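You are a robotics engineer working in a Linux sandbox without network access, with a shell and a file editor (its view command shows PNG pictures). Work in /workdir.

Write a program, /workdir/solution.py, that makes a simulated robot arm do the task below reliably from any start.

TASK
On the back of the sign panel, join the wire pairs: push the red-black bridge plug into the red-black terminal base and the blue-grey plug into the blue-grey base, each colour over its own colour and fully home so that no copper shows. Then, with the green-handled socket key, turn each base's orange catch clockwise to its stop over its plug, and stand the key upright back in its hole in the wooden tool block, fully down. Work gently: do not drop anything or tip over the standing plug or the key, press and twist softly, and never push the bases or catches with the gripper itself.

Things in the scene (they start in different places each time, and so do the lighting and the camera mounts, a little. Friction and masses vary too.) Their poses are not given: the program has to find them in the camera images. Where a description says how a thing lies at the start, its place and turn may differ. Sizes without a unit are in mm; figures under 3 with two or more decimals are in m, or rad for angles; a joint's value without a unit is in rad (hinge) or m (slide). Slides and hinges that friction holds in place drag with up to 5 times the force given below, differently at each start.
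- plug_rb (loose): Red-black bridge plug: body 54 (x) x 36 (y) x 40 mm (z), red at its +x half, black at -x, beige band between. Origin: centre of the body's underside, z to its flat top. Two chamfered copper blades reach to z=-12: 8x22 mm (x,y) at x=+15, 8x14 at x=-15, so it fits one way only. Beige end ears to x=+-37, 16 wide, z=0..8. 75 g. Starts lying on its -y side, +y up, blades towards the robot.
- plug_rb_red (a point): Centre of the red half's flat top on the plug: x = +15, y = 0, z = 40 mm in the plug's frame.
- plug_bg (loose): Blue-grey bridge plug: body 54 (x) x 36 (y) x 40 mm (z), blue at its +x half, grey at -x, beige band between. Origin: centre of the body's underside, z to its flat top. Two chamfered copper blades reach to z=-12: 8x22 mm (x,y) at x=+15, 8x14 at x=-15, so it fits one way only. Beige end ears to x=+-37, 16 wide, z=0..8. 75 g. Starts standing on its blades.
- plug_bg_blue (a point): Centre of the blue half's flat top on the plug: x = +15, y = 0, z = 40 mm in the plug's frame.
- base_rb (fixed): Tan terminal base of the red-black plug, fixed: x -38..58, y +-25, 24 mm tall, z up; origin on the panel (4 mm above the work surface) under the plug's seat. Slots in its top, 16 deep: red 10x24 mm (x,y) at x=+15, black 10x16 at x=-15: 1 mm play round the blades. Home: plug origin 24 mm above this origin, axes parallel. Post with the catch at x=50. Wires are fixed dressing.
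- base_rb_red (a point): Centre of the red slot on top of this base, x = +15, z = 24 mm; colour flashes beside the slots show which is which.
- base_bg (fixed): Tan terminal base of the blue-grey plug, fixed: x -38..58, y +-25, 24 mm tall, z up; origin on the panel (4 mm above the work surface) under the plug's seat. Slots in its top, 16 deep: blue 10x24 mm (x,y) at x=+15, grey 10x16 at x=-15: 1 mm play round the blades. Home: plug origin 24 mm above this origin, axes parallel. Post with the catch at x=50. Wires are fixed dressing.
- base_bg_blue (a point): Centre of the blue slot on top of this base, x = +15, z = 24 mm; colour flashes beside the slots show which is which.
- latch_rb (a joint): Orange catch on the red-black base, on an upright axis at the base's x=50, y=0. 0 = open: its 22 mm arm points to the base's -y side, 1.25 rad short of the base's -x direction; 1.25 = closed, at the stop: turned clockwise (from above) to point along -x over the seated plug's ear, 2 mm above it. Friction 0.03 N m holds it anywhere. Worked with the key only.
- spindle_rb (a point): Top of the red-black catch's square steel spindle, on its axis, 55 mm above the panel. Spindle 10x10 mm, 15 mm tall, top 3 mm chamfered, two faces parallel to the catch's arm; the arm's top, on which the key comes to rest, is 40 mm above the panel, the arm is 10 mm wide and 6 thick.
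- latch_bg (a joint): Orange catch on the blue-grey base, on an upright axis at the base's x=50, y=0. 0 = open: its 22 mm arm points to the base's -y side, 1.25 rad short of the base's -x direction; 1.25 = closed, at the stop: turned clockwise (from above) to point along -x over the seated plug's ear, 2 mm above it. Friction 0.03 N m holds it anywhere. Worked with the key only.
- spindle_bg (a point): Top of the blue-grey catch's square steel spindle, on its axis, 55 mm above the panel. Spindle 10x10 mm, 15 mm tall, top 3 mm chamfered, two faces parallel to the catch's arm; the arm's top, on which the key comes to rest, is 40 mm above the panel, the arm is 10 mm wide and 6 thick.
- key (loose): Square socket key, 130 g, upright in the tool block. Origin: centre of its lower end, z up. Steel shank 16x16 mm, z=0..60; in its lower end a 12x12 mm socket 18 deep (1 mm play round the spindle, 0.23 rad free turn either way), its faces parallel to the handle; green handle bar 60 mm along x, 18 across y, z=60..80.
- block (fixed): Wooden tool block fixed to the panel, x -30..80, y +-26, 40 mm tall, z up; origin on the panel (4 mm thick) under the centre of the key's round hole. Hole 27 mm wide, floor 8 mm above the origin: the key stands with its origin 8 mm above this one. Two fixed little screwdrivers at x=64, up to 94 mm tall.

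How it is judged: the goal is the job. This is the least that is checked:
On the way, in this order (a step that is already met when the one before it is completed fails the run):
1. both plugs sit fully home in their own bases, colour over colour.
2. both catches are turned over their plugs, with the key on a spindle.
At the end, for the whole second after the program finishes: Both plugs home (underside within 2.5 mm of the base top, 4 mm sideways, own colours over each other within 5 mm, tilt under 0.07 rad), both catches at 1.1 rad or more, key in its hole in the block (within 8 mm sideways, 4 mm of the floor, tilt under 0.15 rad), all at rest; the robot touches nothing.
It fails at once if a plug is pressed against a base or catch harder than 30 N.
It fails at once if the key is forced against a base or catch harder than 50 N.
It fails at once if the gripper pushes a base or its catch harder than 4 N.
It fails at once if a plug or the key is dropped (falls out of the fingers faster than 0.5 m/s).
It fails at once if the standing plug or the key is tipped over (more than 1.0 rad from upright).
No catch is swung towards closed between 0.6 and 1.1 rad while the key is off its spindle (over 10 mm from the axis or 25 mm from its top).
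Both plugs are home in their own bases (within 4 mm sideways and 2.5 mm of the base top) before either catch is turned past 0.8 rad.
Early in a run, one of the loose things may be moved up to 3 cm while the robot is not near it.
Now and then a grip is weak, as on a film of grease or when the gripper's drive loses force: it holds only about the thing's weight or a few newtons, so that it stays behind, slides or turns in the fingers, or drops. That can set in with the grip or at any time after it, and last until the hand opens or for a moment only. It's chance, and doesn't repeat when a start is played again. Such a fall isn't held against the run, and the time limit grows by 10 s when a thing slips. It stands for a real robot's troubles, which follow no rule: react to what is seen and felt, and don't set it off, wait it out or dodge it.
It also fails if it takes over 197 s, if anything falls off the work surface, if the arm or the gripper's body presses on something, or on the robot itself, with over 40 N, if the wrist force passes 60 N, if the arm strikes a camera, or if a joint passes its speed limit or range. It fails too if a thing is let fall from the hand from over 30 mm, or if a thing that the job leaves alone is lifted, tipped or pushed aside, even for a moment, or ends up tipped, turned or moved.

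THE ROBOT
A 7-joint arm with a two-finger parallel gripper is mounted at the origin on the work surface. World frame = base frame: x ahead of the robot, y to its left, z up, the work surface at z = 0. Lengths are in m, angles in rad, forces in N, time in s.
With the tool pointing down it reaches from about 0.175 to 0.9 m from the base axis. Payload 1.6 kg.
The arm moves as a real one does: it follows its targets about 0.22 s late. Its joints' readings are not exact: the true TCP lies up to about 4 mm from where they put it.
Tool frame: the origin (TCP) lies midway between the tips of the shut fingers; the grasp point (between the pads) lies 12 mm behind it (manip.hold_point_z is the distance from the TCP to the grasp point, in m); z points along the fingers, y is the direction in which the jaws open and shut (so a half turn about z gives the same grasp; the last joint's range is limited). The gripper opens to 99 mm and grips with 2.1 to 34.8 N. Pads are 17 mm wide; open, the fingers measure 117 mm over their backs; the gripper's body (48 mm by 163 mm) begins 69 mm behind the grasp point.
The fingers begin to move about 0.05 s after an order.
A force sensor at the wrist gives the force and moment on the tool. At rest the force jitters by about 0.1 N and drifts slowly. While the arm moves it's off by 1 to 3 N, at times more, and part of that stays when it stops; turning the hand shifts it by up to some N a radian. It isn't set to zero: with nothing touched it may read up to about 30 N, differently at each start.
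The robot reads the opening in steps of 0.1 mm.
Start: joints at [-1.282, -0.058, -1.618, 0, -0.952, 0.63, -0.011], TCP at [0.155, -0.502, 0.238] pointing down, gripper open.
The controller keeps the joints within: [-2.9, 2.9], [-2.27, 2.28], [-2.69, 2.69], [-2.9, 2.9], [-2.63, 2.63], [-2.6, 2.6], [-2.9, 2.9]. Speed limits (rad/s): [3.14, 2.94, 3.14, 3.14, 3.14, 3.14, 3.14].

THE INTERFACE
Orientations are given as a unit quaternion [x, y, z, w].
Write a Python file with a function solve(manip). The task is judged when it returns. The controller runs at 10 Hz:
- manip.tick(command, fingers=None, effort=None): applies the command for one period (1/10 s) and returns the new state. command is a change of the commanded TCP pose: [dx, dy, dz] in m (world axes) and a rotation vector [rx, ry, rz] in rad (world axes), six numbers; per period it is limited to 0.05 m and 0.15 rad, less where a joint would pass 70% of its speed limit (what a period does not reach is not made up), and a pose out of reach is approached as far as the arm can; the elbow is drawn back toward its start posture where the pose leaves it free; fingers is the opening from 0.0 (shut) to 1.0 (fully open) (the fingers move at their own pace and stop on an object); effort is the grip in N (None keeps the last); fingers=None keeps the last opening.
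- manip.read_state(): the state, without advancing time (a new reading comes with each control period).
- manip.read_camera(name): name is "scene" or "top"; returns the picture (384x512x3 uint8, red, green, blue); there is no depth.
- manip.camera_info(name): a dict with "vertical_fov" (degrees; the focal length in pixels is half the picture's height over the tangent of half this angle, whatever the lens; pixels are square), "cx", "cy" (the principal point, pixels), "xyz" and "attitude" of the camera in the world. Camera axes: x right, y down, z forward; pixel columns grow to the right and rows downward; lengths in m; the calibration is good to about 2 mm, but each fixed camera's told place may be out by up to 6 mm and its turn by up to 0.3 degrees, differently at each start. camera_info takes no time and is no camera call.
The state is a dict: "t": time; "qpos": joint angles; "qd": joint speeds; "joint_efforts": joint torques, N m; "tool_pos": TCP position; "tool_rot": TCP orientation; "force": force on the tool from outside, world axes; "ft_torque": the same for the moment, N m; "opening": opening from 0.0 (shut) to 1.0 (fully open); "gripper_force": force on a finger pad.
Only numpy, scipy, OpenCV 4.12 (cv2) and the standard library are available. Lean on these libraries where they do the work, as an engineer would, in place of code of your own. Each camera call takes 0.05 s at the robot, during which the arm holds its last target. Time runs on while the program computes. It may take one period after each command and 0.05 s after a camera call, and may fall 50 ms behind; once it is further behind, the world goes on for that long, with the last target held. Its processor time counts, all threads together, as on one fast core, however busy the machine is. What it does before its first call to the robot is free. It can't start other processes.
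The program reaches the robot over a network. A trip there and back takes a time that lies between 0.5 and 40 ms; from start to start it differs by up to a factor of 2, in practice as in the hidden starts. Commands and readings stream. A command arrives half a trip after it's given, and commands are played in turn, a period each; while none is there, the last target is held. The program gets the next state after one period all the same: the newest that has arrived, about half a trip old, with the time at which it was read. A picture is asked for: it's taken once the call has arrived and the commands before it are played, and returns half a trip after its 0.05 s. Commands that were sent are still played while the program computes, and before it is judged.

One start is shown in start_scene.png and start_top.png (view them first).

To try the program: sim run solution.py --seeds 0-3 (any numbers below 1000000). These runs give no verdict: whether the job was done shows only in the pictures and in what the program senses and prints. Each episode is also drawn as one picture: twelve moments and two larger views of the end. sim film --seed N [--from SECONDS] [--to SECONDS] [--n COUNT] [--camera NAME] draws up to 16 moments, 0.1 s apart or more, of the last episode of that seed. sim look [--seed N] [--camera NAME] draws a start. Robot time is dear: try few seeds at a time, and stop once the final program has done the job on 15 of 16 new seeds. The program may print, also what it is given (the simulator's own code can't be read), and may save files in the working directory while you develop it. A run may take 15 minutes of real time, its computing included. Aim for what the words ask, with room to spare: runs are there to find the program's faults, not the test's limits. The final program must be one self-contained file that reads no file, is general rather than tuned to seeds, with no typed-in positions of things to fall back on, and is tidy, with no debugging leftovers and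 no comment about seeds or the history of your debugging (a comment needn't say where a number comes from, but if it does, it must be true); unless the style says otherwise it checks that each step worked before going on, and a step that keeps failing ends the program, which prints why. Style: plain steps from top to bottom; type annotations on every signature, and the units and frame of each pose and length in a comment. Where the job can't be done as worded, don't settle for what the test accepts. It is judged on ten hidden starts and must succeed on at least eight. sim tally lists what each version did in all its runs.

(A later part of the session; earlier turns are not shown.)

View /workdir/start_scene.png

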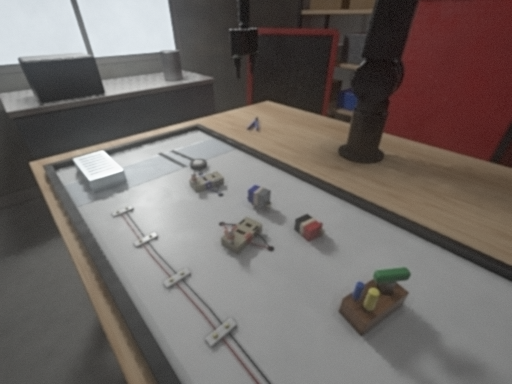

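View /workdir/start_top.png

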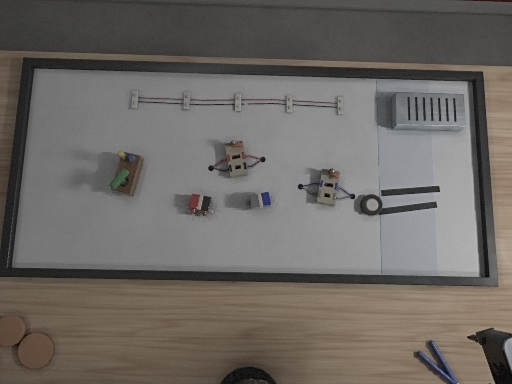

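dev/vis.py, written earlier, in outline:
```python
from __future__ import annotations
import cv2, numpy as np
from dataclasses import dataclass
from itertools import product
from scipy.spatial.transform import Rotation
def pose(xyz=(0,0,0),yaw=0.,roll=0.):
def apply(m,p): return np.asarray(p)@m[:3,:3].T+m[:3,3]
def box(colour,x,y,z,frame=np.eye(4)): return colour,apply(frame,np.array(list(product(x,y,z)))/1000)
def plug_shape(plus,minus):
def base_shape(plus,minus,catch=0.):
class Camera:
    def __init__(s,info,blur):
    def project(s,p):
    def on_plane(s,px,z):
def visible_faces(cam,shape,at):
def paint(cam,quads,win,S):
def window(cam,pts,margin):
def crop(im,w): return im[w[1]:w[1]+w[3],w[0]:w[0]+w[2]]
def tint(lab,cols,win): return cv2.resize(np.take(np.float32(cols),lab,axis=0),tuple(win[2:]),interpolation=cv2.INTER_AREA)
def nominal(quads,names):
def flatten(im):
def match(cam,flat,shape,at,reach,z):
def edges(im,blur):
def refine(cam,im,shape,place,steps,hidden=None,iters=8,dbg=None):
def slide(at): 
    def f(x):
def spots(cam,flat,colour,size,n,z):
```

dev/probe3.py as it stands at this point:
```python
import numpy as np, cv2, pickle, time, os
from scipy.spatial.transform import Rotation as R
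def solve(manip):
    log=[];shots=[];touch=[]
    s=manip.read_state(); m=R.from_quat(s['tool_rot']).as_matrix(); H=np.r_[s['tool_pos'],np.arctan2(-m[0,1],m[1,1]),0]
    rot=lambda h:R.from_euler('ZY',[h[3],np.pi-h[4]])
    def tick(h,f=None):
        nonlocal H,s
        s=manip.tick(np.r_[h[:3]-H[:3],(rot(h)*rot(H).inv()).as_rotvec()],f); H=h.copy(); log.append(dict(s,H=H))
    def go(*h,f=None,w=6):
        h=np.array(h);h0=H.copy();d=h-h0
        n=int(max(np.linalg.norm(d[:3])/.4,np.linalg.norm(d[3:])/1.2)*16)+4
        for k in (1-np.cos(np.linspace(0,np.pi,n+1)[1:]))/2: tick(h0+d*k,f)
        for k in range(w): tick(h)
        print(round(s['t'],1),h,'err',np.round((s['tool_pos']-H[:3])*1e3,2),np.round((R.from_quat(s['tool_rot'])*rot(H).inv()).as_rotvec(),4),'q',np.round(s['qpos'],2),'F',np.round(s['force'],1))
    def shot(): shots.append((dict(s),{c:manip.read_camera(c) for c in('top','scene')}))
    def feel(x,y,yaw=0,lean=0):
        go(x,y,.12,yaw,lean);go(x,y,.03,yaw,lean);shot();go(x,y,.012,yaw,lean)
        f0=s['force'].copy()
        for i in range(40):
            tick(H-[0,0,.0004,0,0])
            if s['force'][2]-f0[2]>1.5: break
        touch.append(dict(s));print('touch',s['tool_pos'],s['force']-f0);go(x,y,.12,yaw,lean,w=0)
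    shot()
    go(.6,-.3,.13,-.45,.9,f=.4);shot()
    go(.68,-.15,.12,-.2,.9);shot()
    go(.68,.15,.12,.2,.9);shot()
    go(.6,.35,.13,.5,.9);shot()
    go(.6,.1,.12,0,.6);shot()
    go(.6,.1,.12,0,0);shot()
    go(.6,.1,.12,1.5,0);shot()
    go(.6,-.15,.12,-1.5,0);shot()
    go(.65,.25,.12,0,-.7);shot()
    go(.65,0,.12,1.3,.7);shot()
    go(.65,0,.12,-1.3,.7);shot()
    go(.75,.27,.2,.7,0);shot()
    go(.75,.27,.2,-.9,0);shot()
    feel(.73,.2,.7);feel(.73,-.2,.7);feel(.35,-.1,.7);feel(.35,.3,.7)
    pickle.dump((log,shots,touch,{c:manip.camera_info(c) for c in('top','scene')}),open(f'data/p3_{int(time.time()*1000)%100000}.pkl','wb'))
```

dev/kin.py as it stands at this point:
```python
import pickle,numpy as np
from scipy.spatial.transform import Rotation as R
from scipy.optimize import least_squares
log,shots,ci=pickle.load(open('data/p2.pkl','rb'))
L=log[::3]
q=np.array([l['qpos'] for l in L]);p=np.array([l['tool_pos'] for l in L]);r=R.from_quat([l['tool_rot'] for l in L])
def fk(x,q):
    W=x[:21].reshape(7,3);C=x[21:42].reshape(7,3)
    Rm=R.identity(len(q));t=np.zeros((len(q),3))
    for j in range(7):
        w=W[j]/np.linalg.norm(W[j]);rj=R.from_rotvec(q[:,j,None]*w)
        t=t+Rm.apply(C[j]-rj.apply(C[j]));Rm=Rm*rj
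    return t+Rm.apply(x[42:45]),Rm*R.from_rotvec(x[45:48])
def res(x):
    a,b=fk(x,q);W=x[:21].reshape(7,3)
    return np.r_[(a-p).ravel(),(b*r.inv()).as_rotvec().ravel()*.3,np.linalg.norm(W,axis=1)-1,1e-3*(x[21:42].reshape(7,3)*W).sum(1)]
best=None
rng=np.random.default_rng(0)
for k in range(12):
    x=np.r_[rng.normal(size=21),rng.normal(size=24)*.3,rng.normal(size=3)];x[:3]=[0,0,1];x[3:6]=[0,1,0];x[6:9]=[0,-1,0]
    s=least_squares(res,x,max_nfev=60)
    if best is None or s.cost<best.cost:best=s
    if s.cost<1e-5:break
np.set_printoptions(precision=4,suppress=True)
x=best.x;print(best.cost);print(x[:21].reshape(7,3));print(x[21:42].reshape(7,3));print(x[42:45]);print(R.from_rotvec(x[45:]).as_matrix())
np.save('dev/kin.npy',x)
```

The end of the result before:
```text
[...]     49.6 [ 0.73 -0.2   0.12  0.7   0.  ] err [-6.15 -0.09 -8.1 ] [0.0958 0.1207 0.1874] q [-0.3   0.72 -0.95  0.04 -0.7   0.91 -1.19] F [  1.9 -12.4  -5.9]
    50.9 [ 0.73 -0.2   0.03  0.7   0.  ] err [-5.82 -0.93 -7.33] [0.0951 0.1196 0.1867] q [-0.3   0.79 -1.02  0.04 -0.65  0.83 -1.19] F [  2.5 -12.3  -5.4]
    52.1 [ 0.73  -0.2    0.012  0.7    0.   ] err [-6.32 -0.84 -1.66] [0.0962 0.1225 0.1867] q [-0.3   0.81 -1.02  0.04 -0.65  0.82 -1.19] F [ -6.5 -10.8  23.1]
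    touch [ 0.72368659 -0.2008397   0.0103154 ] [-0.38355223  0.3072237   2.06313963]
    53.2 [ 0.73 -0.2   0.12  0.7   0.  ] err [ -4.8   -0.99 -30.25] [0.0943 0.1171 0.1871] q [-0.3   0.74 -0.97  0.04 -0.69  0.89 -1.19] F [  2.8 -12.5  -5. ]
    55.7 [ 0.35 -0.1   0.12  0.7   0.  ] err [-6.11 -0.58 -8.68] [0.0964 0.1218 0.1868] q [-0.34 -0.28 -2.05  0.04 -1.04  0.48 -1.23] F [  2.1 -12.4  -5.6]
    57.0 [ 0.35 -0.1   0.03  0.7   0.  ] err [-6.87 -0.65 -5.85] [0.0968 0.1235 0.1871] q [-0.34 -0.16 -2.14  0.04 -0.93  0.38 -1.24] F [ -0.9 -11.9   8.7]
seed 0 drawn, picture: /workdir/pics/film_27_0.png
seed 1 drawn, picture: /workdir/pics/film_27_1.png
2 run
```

```bash
cd /workdir; python3 - <<'E'
s=open('dev/probe3.py').read()
s=s.replace("go(.65,0,.12,-1.3,.7);shot()","go(.65,0,.12,0,0,w=0);go(.65,0,.12,-1.3,.7);shot()")
s=s.replace("        print(round(s['t'],1)","        assert w==0 or np.linalg.norm(s['tool_pos']-H[:3])<.003\n        print(round(s['t'],1)")
s=s.replace("feel(.73,.2,.7);feel(.73,-.2,.7);feel(.35,-.1,.7);feel(.35,.3,.7)","feel(.73,.2,.7);feel(.73,-.2,.7);feel(.38,.05,1.5)")
s=s.replace("    pickle.dump","    save()\n    #").replace("    def shot()","    def save(): pickle.dump((log,shots,touch,{c:manip.camera_info(c) for c in('top','scene')}),open(f'data/p3_{int(manip.camera_info(\"top\")[\"xyz\"][2]*1e4)}.pkl','wb'))\n    def shot()").replace("    feel(.73,.2","    save();feel(.73,.2")
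open('dev/probe3.py','w').write(s)
E
sim run dev/probe3.py --seeds 0-1 | grep -E "seed|touch|peak|rror"; ls data/p3*
```

```text
seed 0: ran (65.36 s)
  peaks (forces smoothed over 0.04 s; joint_speed as a share of its limit): {'wrist_N': 8.07, 'joint_speed': 0.5}
    touch [0.73017022 0.19988531 0.00685988] [-0.19325622 -0.25266998  3.88986167]
    touch [ 0.72981426 -0.20005518  0.00685585] [-0.78928617  0.33016353  3.33549348]
    touch [0.38000866 0.04987373 0.00697802] [-0.02526699 -0.23338513  1.81913628]
seed 1: ran (65.44 s)
  peaks (forces smoothed over 0.04 s; joint_speed as a share of its limit): {'wrist_N': 11.64, 'joint_speed': 0.5}
    touch [0.7301707  0.19988337 0.00685824] [-0.23136072  0.04177938  3.98665181]
    touch [ 0.72981775 -0.20005616  0.00685712] [-1.04212672  0.55654079  3.6181356 ]
    touch [0.38001543 0.04987869 0.00691967] [-1.14299267 -0.36059201  8.85542129]
seed 0 drawn, picture: /workdir/pics/film_29_0.png
seed 1 drawn, picture: /workdir/pics/film_29_1.png
data/p3_12208.pkl
data/p3_12425.pkl
```

```bash
cd /workdir; cat > dev/t3.py <<'E'
import sys;sys.path.insert(0,'dev')
from vis import *
import pickle,glob
def finger(op,tip=0.):
    h=op*99/2;out=[]
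    for s in(-1,1):
        c=np.array([(x*8.5,s*(h+i*(t)),z) for x in(-1,1) for i in((0,1) if s>0 else(1,0)) for z,t in((-36,8.5),(tip,5.5))])/1000
        out.append(('finger',c))
    return out
if __name__=='__main__':
  obs=[]
  for f in sorted(glob.glob('data/p3*')):
    log,shots,touch,ci=pickle.load(open(f,'rb'));rows=[]
    for cn,bl in(('top',.3),('scene',.9)):
        cam=Camera(ci[cn],bl);ref=np.float32(shots[0][1][cn]);row=[]
        for i,(s,ims) in enumerate(shots[1:]):
            at=np.eye(4);at[:3,:3]=Rotation.from_quat(s['tool_rot']).as_matrix();at[:3,3]=s['tool_pos']
            im=(np.float32(ims[cn])+10)/(ref+10)
            def place(x):
                m=at.copy();m[:3,3]+=cam.rot[:,:2]@x;return m
            g={};a,sc=refine(cam,im,finger(s['opening']),place,[.001,.001],iters=20,dbg=g)
            print(cn,i,(cam.rot.T@(a-at)[:3,3]*1e3)[:2].round(1),round(sc,2),g['it'])
            obs.append((f,cn,s,cam.project(apply(a,(0,0,-.01))),sc))
            k=12;c=cam.project(at[:3,3]).astype(int);w=np.r_[c-20,40,40]
            z=cv2.resize(np.clip(crop(im,w)*200,0,255).astype(np.uint8),None,fx=6,fy=6,interpolation=cv2.INTER_CUBIC)
            for q in visible_faces(cam,finger(s['opening']),a)[0]: cv2.polylines(z,[np.int32((cam.project(apply(a,q))-w[:2]+.5)*6-.5)],True,(255,0,0))
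            row.append(z)
        rows+=[np.hstack(row[:8]),np.hstack(row[8:16])]
  cv2.imwrite('dev/z.png',np.vstack(rows)[...,::-1]);pickle.dump(obs,open('data/obs.pkl','wb'))
E
python3 dev/t3.py
```

View /workdir/dev/z.png

```text
top 0 [-1.5  0.5] 0.7 7
top 1 [0. 0.] 0.79 0
top 2 [ 1.  -1.3] 0.65 9
top 3 [ 1.4 -2. ] 0.53 10
top 4 [ 0.4 -1.6] 0.39 4
top 5 [0.6 1.7] -0.11 4
top 6 [4.  0.8] -0.26 15
top 7 [ 0.4 -0.9] -0.04 2
top 8 [-4.8 -0.6] 0.23 19
top 9 [ 2.5 -2.3] 0.55 12
top 10 [-1.  -3.4] 0.54 18
top 11 [ 1.2 -6. ] 0.5 8
top 12 [-7.4  2.9] 0.04 19
top 13 [ 1.1 -4.3] 0.46 7
top 14 [3.6 1.6] -0.16 19
top 15 [0.1 0.5] -0.2 4
scene 0 [ 5.2 -3.7] 0.05 11
scene 1 [ 4.3 -4.4] 0.59 7
scene 2 [ 1.8 -7.4] 0.37 13
scene 3 [-0.6 -7.5] 0.25 19
scene 4 [ 0.5 -5.7] 0.61 8
scene 5 [-1.  -4.4] 0.59 7
scene 6 [ 1.7 -6. ] 0.42 12
scene 7 [ 0.2 -5. ] 0.3 11
scene 8 [-0.8  0.6] 0.04 5
scene 9 [ -1.8 -10.5] 0.61 19
scene 10 [ 2.6 -2. ] 0.23 11
scene 11 [-1.7 -6.6] 0.67 16
scene 12 [-1.4 -4.4] 0.33 6
scene 13 [ 0.4 -7.9] 0.7 13
scene 14 [ 2.5 -4.2] 0.65 10
scene 15 [ 2.9 -1.5] 0.48 10
top 0 [-6.5  7.8] 0.49 19
top 1 [-6.2 10.8] 0.71 19
top 2 [-6.7  3. ] 0.46 19
top 3 [4.8 2.1] -0.04 19
top 4 [-5.5  1.2] 0.28 11
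top 5 [-0.9  1.8] -0.1 5
top 6 [0.9 0.1] 0.01 7
top 7 [-0.5  0.9] -0.14 5
top 8 [-5.5  2.4] 0.08 19
top 9 [-2.1  5.2] 0.04 19
top 10 [-3.7  3.2] 0.28 9
top 11 [-4.3  6. ] 0.46 19
top 12 [-1.6 -1.8] -0.01 4
top 13 [-4.5  6. ] 0.16 19
top 14 [ 1.3 -1.4] -0.17 7
top 15 [-0.1 -0. ] -0.08 2
scene 0 [0.9 2.5] 0.1 11
scene 1 [-0.2  1.3] 0.62 5
scene 2 [-0.5 -0.5] 0.53 5
scene 3 [ 0.2 -0.8] 0.22 8
scene 4 [-3.8  0.3] 0.64 19
scene 5 [-5.4  1.4] 0.68 18
scene 6 [-1.3  1.4] 0.63 6
scene 7 [-1.7  1.9] 0.52 8
scene 8 [-4.5  3.1] 0.14 19
scene 9 [ 0.2 -0.1] 0.46 2
scene 10 [-1.5  2.7] 0.36 7
scene 11 [ 1.1 -0.1] 0.11 9
scene 12 [-4.6 -1.2] 0.3 19
scene 13 [-3.4 -1.8] 0.75 5
scene 14 [ 0.3 -0. ] 0.53 2
scene 15 [-1.1 -7.9] 0.16 17
```

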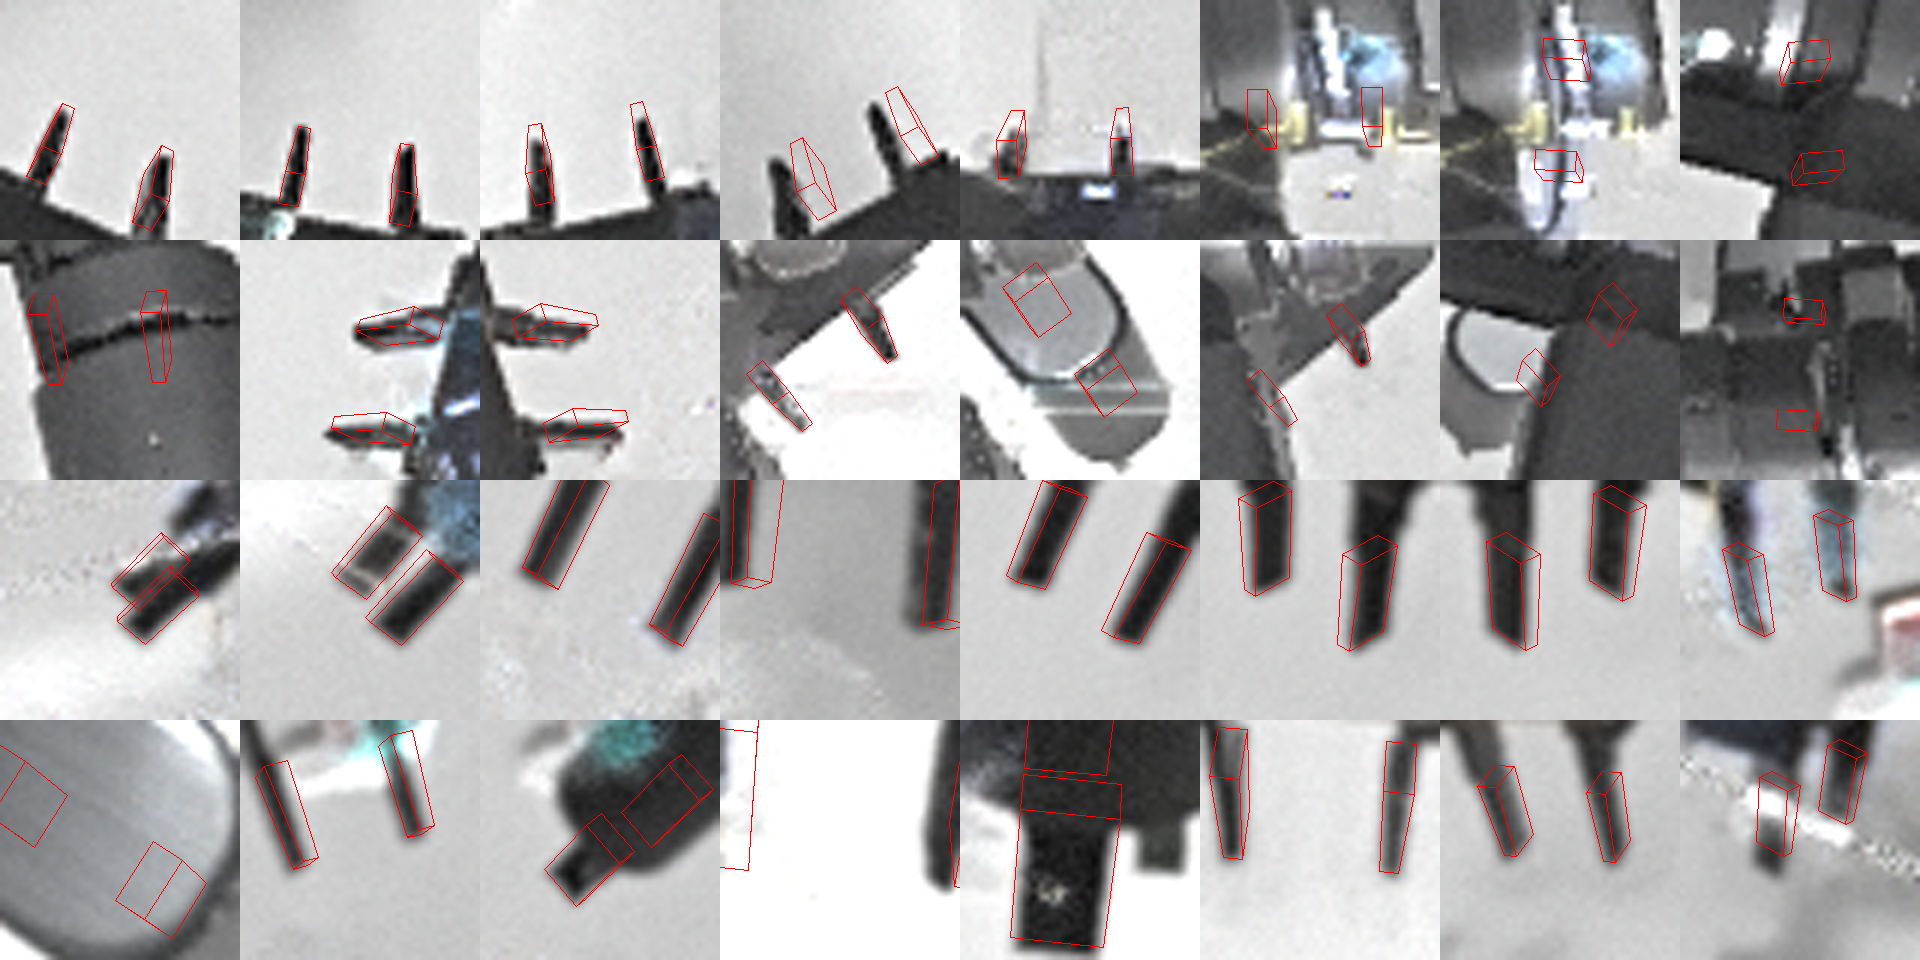

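```bash
cd /workdir; cat >> dev/vis.py <<'E'

def band(im,blur):
    return (cv2.GaussianBlur(im,(0,0),np.hypot(.6,blur))-cv2.GaussianBlur(im,(0,0),np.hypot(2.,blur))).reshape(im.shape[0]*im.shape[1],-1)
def refine2(cam,im,bodies,steps,hidden=None,iters=12,dbg=None,merge=False):
    """bodies(x)->[(shape,pose)]"""
    x=np.zeros(len(steps)); S=6
    def faces(x):
        F=[visible_faces(cam,s,p) for s,p in bodies(x)]
        return np.concatenate([apply(p,f[0]) for f,(s,p) in zip(F,bodies(x))]),sum((f[1] for f in F),[])
    w=window(cam,faces(x)[0],5)
    patch=crop(im,w); level=np.percentile(patch,75)
    seen=band(np.float32(patch/level)@OPP.T,0)[:,:1]
    free=np.ones(len(seen)) if hidden is None else 1.-crop(hidden,w).ravel()
    sil=lambda x:cv2.resize(np.float32(paint(cam,faces(x)[0],w,S)>0),tuple(w[2:]),interpolation=cv2.INTER_AREA)
    for it in range(iters):
        c=sil(x);near=cv2.dilate((c>0).astype(np.uint8),np.ones((5,5))).ravel()*free
        A=band(c,cam.blur);k=(A.T*near)@seen/((A.T*near)@A);r=(seen-A@k)[:,0]
        wt=near/(1+r**2/.05**2)
        J=np.hstack([band(sil(x+d)-sil(x-d),cam.blur)*k/2 for d in np.diag(steps)]+[A])
        dx=np.linalg.solve((J.T*wt)@J+1e-4*np.eye(len(x)+1),(J.T*wt)@r)[:-1]
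        x+=np.clip(dx,-2,2)*steps
        if abs(dx).max()<.04:break
    return x,1-(near@r**2)/(near@seen[:,0]**2)
E
cat > dev/t3.py <<'E'
import sys;sys.path.insert(0,'dev')
from vis import *
import pickle,glob
def finger(op,w0=7.5,w1=8.5,t0=5,t1=8,g=0):
    h=op*99/2+g;out=[]
    for s in(-1,1):
        c=np.array([(x*w,s*(h+i*(t)),z) for x in(-1,1) for i in((0,1) if s>0 else(1,0)) for z,t,w in((-40,t1,w1),(0,t0,w0))])/1000
        out.append(('finger',c))
    return out
def hull(cam,pts):
    m=np.zeros((384,512),np.uint8);cv2.fillConvexPoly(m,cv2.convexHull(np.int32(cam.project(pts).round())),1);return m
if __name__=='__main__':
  obs=[];rows=[]
  for f in sorted(glob.glob('data/p3*')):
    log,shots,touch,ci=pickle.load(open(f,'rb'))
    for cn,bl in(('top',.3),('scene',.9)):
        cam=Camera(ci[cn],bl);ref=np.float32(shots[0][1][cn]);row=[]
        for i,(s,ims) in enumerate(shots[1:]):
            if cn=='top' and i not in(0,1,2,3,4,9,10) or cn=='scene' and i in(8,10,15): continue
            at=np.eye(4);at[:3,:3]=Rotation.from_quat(s['tool_rot']).as_matrix();at[:3,3]=s['tool_pos']
            im=(np.float32(ims[cn])+10)/(ref+10)
            op=s['opening']
            quads=apply(at,visible_faces(cam,finger(op),at)[0]);w=window(cam,quads,3);big=window(cam,quads,11)
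            t=1-cv2.resize(np.float32(paint(cam,quads,w,2)>0),tuple(w[2:]),interpolation=cv2.INTER_AREA)
            loc=cv2.minMaxLoc(cv2.matchTemplate(crop(im,big).mean(2),t,cv2.TM_CCOEFF_NORMED))[3]
            a0=at.copy();a0[:3,3]+=cam.rot[:,:2]@(big[:2]+loc-w[:2])*((at[:3,3]-cam.pos)@cam.rot[:,2])/cam.focal
            def place(x):
                m=a0.copy();m[:3,3]+=cam.rot[:,:2]@x[:2];return m
            hid=hull(cam,apply(a0,box('',(-26,26),(-85,85),(-150,-72))[1]))|hull(cam,apply(a0,box('',(-9,9),(-40,40),(-80,-36))[1]))
            x,sc=refine2(cam,im,lambda x:[(finger(op),place(x))],[.001,.001],hid);a=place(x)
            sh=''
            if cn=='scene' and sc>.7:
                y,sc2=refine2(cam,im,lambda y:[(finger(op,*(np.array([7.5,8.5,5,8,0])+y[2:])),place(x+y[:2]))],[.001,.001,1,1,1,1,1],hid);sh=(np.array([7.5,8.5,5,8,0])+y[2:]).round(1),round(sc2,2)
            print(cn,i,(cam.rot.T@(a-at)[:3,3]*1e3)[:2].round(1),round(sc,2),sh)
            obs.append((f,cn,s,cam.project(apply(a,(0,0,-.01))),sc))
            c=cam.project(at[:3,3]).astype(int);w=np.r_[c-(25,30),50,50]
            z=cv2.resize(np.clip(crop(im,w)*200+crop(hid,w)[...,None]*[0,0,60],0,255).astype(np.uint8),None,fx=4,fy=4,interpolation=cv2.INTER_CUBIC)
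            for q in visible_faces(cam,finger(s['opening']),a)[0]: cv2.polylines(z,[np.int32((cam.project(apply(a,q))-w[:2]+.5)*4)],True,(255,0,0))
            rows.append(z)
  cv2.imwrite('dev/z.png',np.vstack([np.hstack(rows[i:i+10]) for i in range(0,40,10)])[...,::-1]);pickle.dump(obs,open('data/obs.pkl','wb'))
E
python3 dev/t3.py
```

View /workdir/dev/z.png

```text
top 0 [-1.2 -0.6] 0.86 
top 1 [ 0.7 -0.5] 0.88 
top 2 [ 0.8 -2.5] 0.9 
top 3 [ 1.  -2.9] 0.89 
top 4 [ 0.1 -3.1] 0.89 
top 9 [ 0.5 -2.1] 0.83 
top 10 [-0.2 -2.9] 0.88 
scene 0 [ 5.9 -3.1] 0.31 
scene 1 [ 17.1 -16. ] 0.38 
scene 2 [  7.7 -16.1] 0.32 
scene 3 [  1.2 -13.9] 0.27 
scene 4 [ 1.7 -5.5] 0.84 (array([ 9.9, 11.1, -1.1, -0.1,  4.1]), np.float64(0.93))
scene 5 [ 0.7 -4.9] 0.85 (array([8.1, 8.6, 1.7, 3.6, 2.7]), np.float64(0.98))
scene 6 [ 0.2 -6.1] 0.76 (array([7.1, 7.2, 4.2, 5.2, 1.8]), np.float64(0.92))
scene 7 [  1.3 -13. ] 0.59 
scene 9 [ 1.3 -5.7] 0.77 (array([3.2, 7.5, 4.3, 5.8, 1.3]), np.float64(0.88))
scene 11 [-1.9 -4.4] 0.85 (array([7.7, 4.7, 5. , 7.6, 0.9]), np.float64(0.97))
scene 12 [-1.9 -4.1] 0.99 (array([ 7.6,  8.3, 11.7,  8. ,  6.7]), np.float64(0.99))
scene 13 [ 0.4 -5.6] 0.9 (array([4.6, 9.4, 5.3, 5.2, 0.9]), np.float64(0.99))
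scene 14 [ 4.2 -4.3] 0.92 (array([7.2, 5.8, 4.6, 7.2, 1. ]), np.float64(0.99))
top 0 [-7.7 10.2] 0.86 
top 1 [-6.  10.1] 0.86 
top 2 [-5.2  9.3] 0.87 
top 3 [-4.4  9.4] 0.86 
top 4 [-5.5  9.8] 0.75 
top 9 [-5.5  9.1] 0.88 
top 10 [-7.1  7.6] 0.74 
scene 0 [1.4 2.9] 0.6 
scene 1 [0.7 2.3] 0.79 (array([ 8.5,  6.5, -1.2,  4. ,  3.7]), np.float64(0.88))
scene 2 [-1.8 -0. ] 0.86 (array([8.9, 8.9, 3.1, 4.7, 1.8]), np.float64(0.97))
scene 3 [-5.5 -1. ] 0.84 (array([9. , 9.1, 3.7, 5.8, 1.2]), np.float64(0.93))
scene 4 [-2.5  0.8] 0.82 (array([8.4, 8.1, 2.3, 4.4, 2.2]), np.float64(0.98))
scene 5 [-3.1  0.8] 0.79 (array([7.5, 5.7, 3.2, 6.6, 1.7]), np.float64(0.97))
scene 6 [-4.3  0.3] 0.83 (array([7.1, 6.3, 4.3, 6.3, 1.4]), np.float64(0.97))
scene 7 [-2.5 -0.2] 0.45 
scene 9 [-2.3  1.4] 0.71 (array([4.8, 3.2, 4.9, 7.1, 0.7]), np.float64(0.84))
scene 11 [-4.7  0.2] 0.81 (array([7.3, 7.5, 4.9, 6.9, 0.8]), np.float64(0.92))
scene 12 [-5.   1.2] 0.98 (array([7.9, 7.2, 5.3, 8. , 0.4]), np.float64(0.99))
scene 13 [-3.5 -0.1] 0.86 (array([3.1, 0.1, 5. , 6.7, 0.9]), np.float64(0.99))
scene 14 [-0.7  1.7] 0.87 (array([7.8, 6.5, 3.1, 5.3, 2. ]), np.float64(0.97))
```

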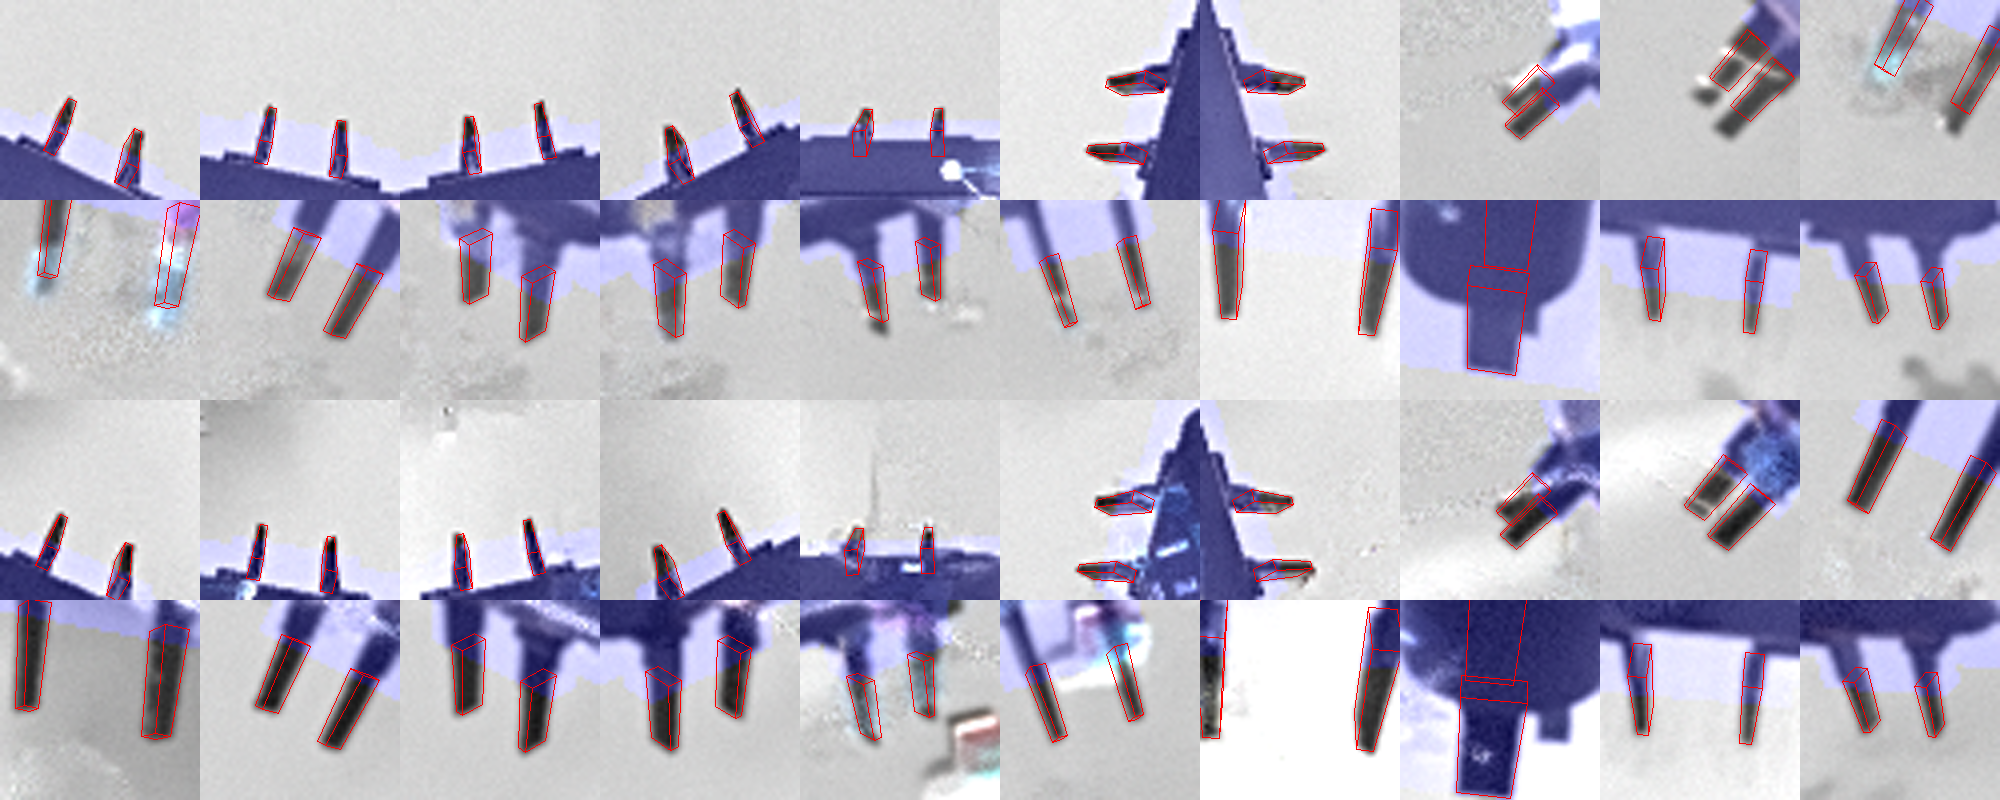

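```bash
cd /workdir; sed -i 's/w0=7.5,w1=8.5,t0=5,t1=8,g=0/w0=7.8,w1=8,t0=4.5,t1=7,g=1/' dev/t3.py; python3 dev/t3.py >/dev/null; cat > dev/ba.py <<'E'
import sys;sys.path.insert(0,'dev')
from vis import *
import pickle,glob
from scipy.optimize import least_squares
R=Rotation
np.set_printoptions(precision=1,suppress=True,linewidth=150)
kx=np.load('dev/kin.npy')
def fk(q):
    W=kx[:21].reshape(7,3);C=kx[21:42].reshape(7,3);Rm=R.identity();t=np.zeros(3)
    for j in range(7):
        rj=R.from_rotvec(q[j]*W[j]);t=t+Rm.apply(C[j]-rj.apply(C[j]));Rm=Rm*rj
    return t+Rm.apply(kx[42:45]),Rm
obs=[o for o in pickle.load(open('data/obs.pkl','rb')) if o[4]>.75]
fs=sorted(glob.glob('data/p3*'));D={f:pickle.load(open(f,'rb')) for f in fs}
for mode in('z','xyz','joint'):
  def res(x,show=0):
    r=[]
    def tip(s,z):
        p,m=fk(s['qpos']+(x[24:31]*.003 if mode=='joint' else 0));return p+m.apply((0,0,z))+(0 if mode=='joint' else x[24:27]*.003*(1 if mode=='xyz' else np.array([0,0,1])))
    for f,cn,s,px,sc in obs:
        i=fs.index(f)*12+6*(cn=='scene');c=Camera(D[f][3][cn],0);c.pos=c.pos+x[i:i+3]*.003;c.rot=R.from_rotvec(x[i+3:i+6]*.003).as_matrix()@c.rot
        p=tip(s,-.01);e=(c.project(p)-px)*((p-c.pos)@c.rot[:,2])/c.focal*1e3;r+=list(e/.6)
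        if show:print(f[-9:-4],cn,s['tool_pos']*1e3,e)
    for f in fs:
        for s in D[f][2]: r.append((tip(s,0)[2]-.004+.0001)/.0004)
    if show:print(r[-6:])
    return np.r_[r,x]
  s=least_squares(res,np.zeros(31),loss='soft_l1');print(mode,s.cost,'\n',s.x[:24].reshape(4,6)*3,s.x[24:]*3);
  if mode=='joint':res(s.x,1)
E
python3 dev/ba.py
```

```text
z 35.27124351845408 
 [[-1.1 -0.1  0.1 -1.   1.4  4.7]
 [-0.3  5.9 -3.1 -1.4 -7.9  5.2]
 [ 3.5 -2.4  2.1 -3.5 -4.2  0.3]
 [-1.1  6.   0.7 -2.5 -2.4  2. ]] [ 0.  0. -3.  0.  0.  0.  0.]
xyz 34.89049756438071 
 [[-1.1 -0.9  0.1 -2.   1.4  4.4]
 [-0.2  3.8 -3.1 -1.4 -8.   5.2]
 [ 3.5 -3.2  2.1 -4.5 -4.2  0.1]
 [-1.1  4.   0.6 -2.5 -2.4  2. ]] [ 0.  -2.1 -3.   0.   0.   0.   0. ]
joint 24.430659473088216 
 [[-1.8 -0.5 -0.2 -1.5  2.3  1.4]
 [ 1.   2.5 -4.8 -2.2 -5.   1.7]
 [ 2.7 -3.6  1.8 -3.4 -3.3 -2.7]
 [-0.3  2.8  0.  -2.2 -0.3 -1.2]] [-2.9 -0.8 -7.8 -0.9  5.8 -1.7  0. ]
12208 top [ 600.1 -299.6  130.3] [ 0.1 -0.3]
12208 top [ 679.9 -150.7  120.4] [ 0.2 -0.3]
12208 top [680.2 149.3 120.3] [-0.1 -0.2]
12208 top [600.2 349.4 130. ] [ 0.1 -0.2]
12208 top [599.9 100.3 120. ] [0.  0.2]
12208 top [649.9   0.2 120.4] [-0.4  0.4]
12208 top [650.   -0.2 120.4] [0.1 0.6]
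12208 scene [599.9 100.3 120. ] [-0.5  0. ]
12208 scene [600.  100.  120.7] [-0.3 -0.3]
12208 scene [600.   99.9 120. ] [0.2 0.4]
12208 scene [649.9   0.2 120.4] [0.7 2.2]
12208 scene [750.  269.7 200.4] [ 0.3 -0. ]
12208 scene [750.  269.9 200. ] [0.1 0.1]
12208 scene [730.8 200.   31.1] [ 0.  -0.1]
12208 scene [ 730.5 -200.3   31. ] [-0.4 -0.7]
12425 top [ 600.1 -299.6  130.3] [ 0.1 -0.3]
12425 top [ 679.9 -150.7  120.4] [ 0.1 -0.1]
12425 top [680.2 149.3 120.3] [-0.1  0.1]
12425 top [600.2 349.4 130. ] [-0.1 -0.3]
12425 top [599.9 100.3 120. ] [-0.2 -1.2]
12425 top [649.9   0.2 120.4] [-0.2  0.5]
12425 top [650.   -0.2 120.4] [0.9 1.2]
12425 scene [ 679.9 -150.7  120.4] [-1.  -0.8]
12425 scene [680.2 149.3 120.3] [-0.7 -0.1]
12425 scene [600.2 349.4 130. ] [0.2 0.1]
12425 scene [599.9 100.3 120. ] [-0.4  0.2]
12425 scene [600.  100.  120.7] [-0.3  0.1]
12425 scene [600.   99.9 120. ] [0.7 0.5]
12425 scene [649.9   0.2 120.4] [0.2 0.3]
12425 scene [750.  269.7 200.4] [0.  0.3]
12425 scene [750.  269.9 200. ] [ 0.2 -0.4]
12425 scene [730.8 200.   31.1] [ 0.3 -0.3]
12425 scene [ 730.5 -200.3   31. ] [ 0.4 -0.2]
[np.float64(-0.05405799252285723), np.float64(-0.06510732570182684), np.float64(0.10545139338572775), np.float64(-0.05815433584462612), np.float64(-0.06193357366231764), np.float64(-0.039672865134696006)]
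```

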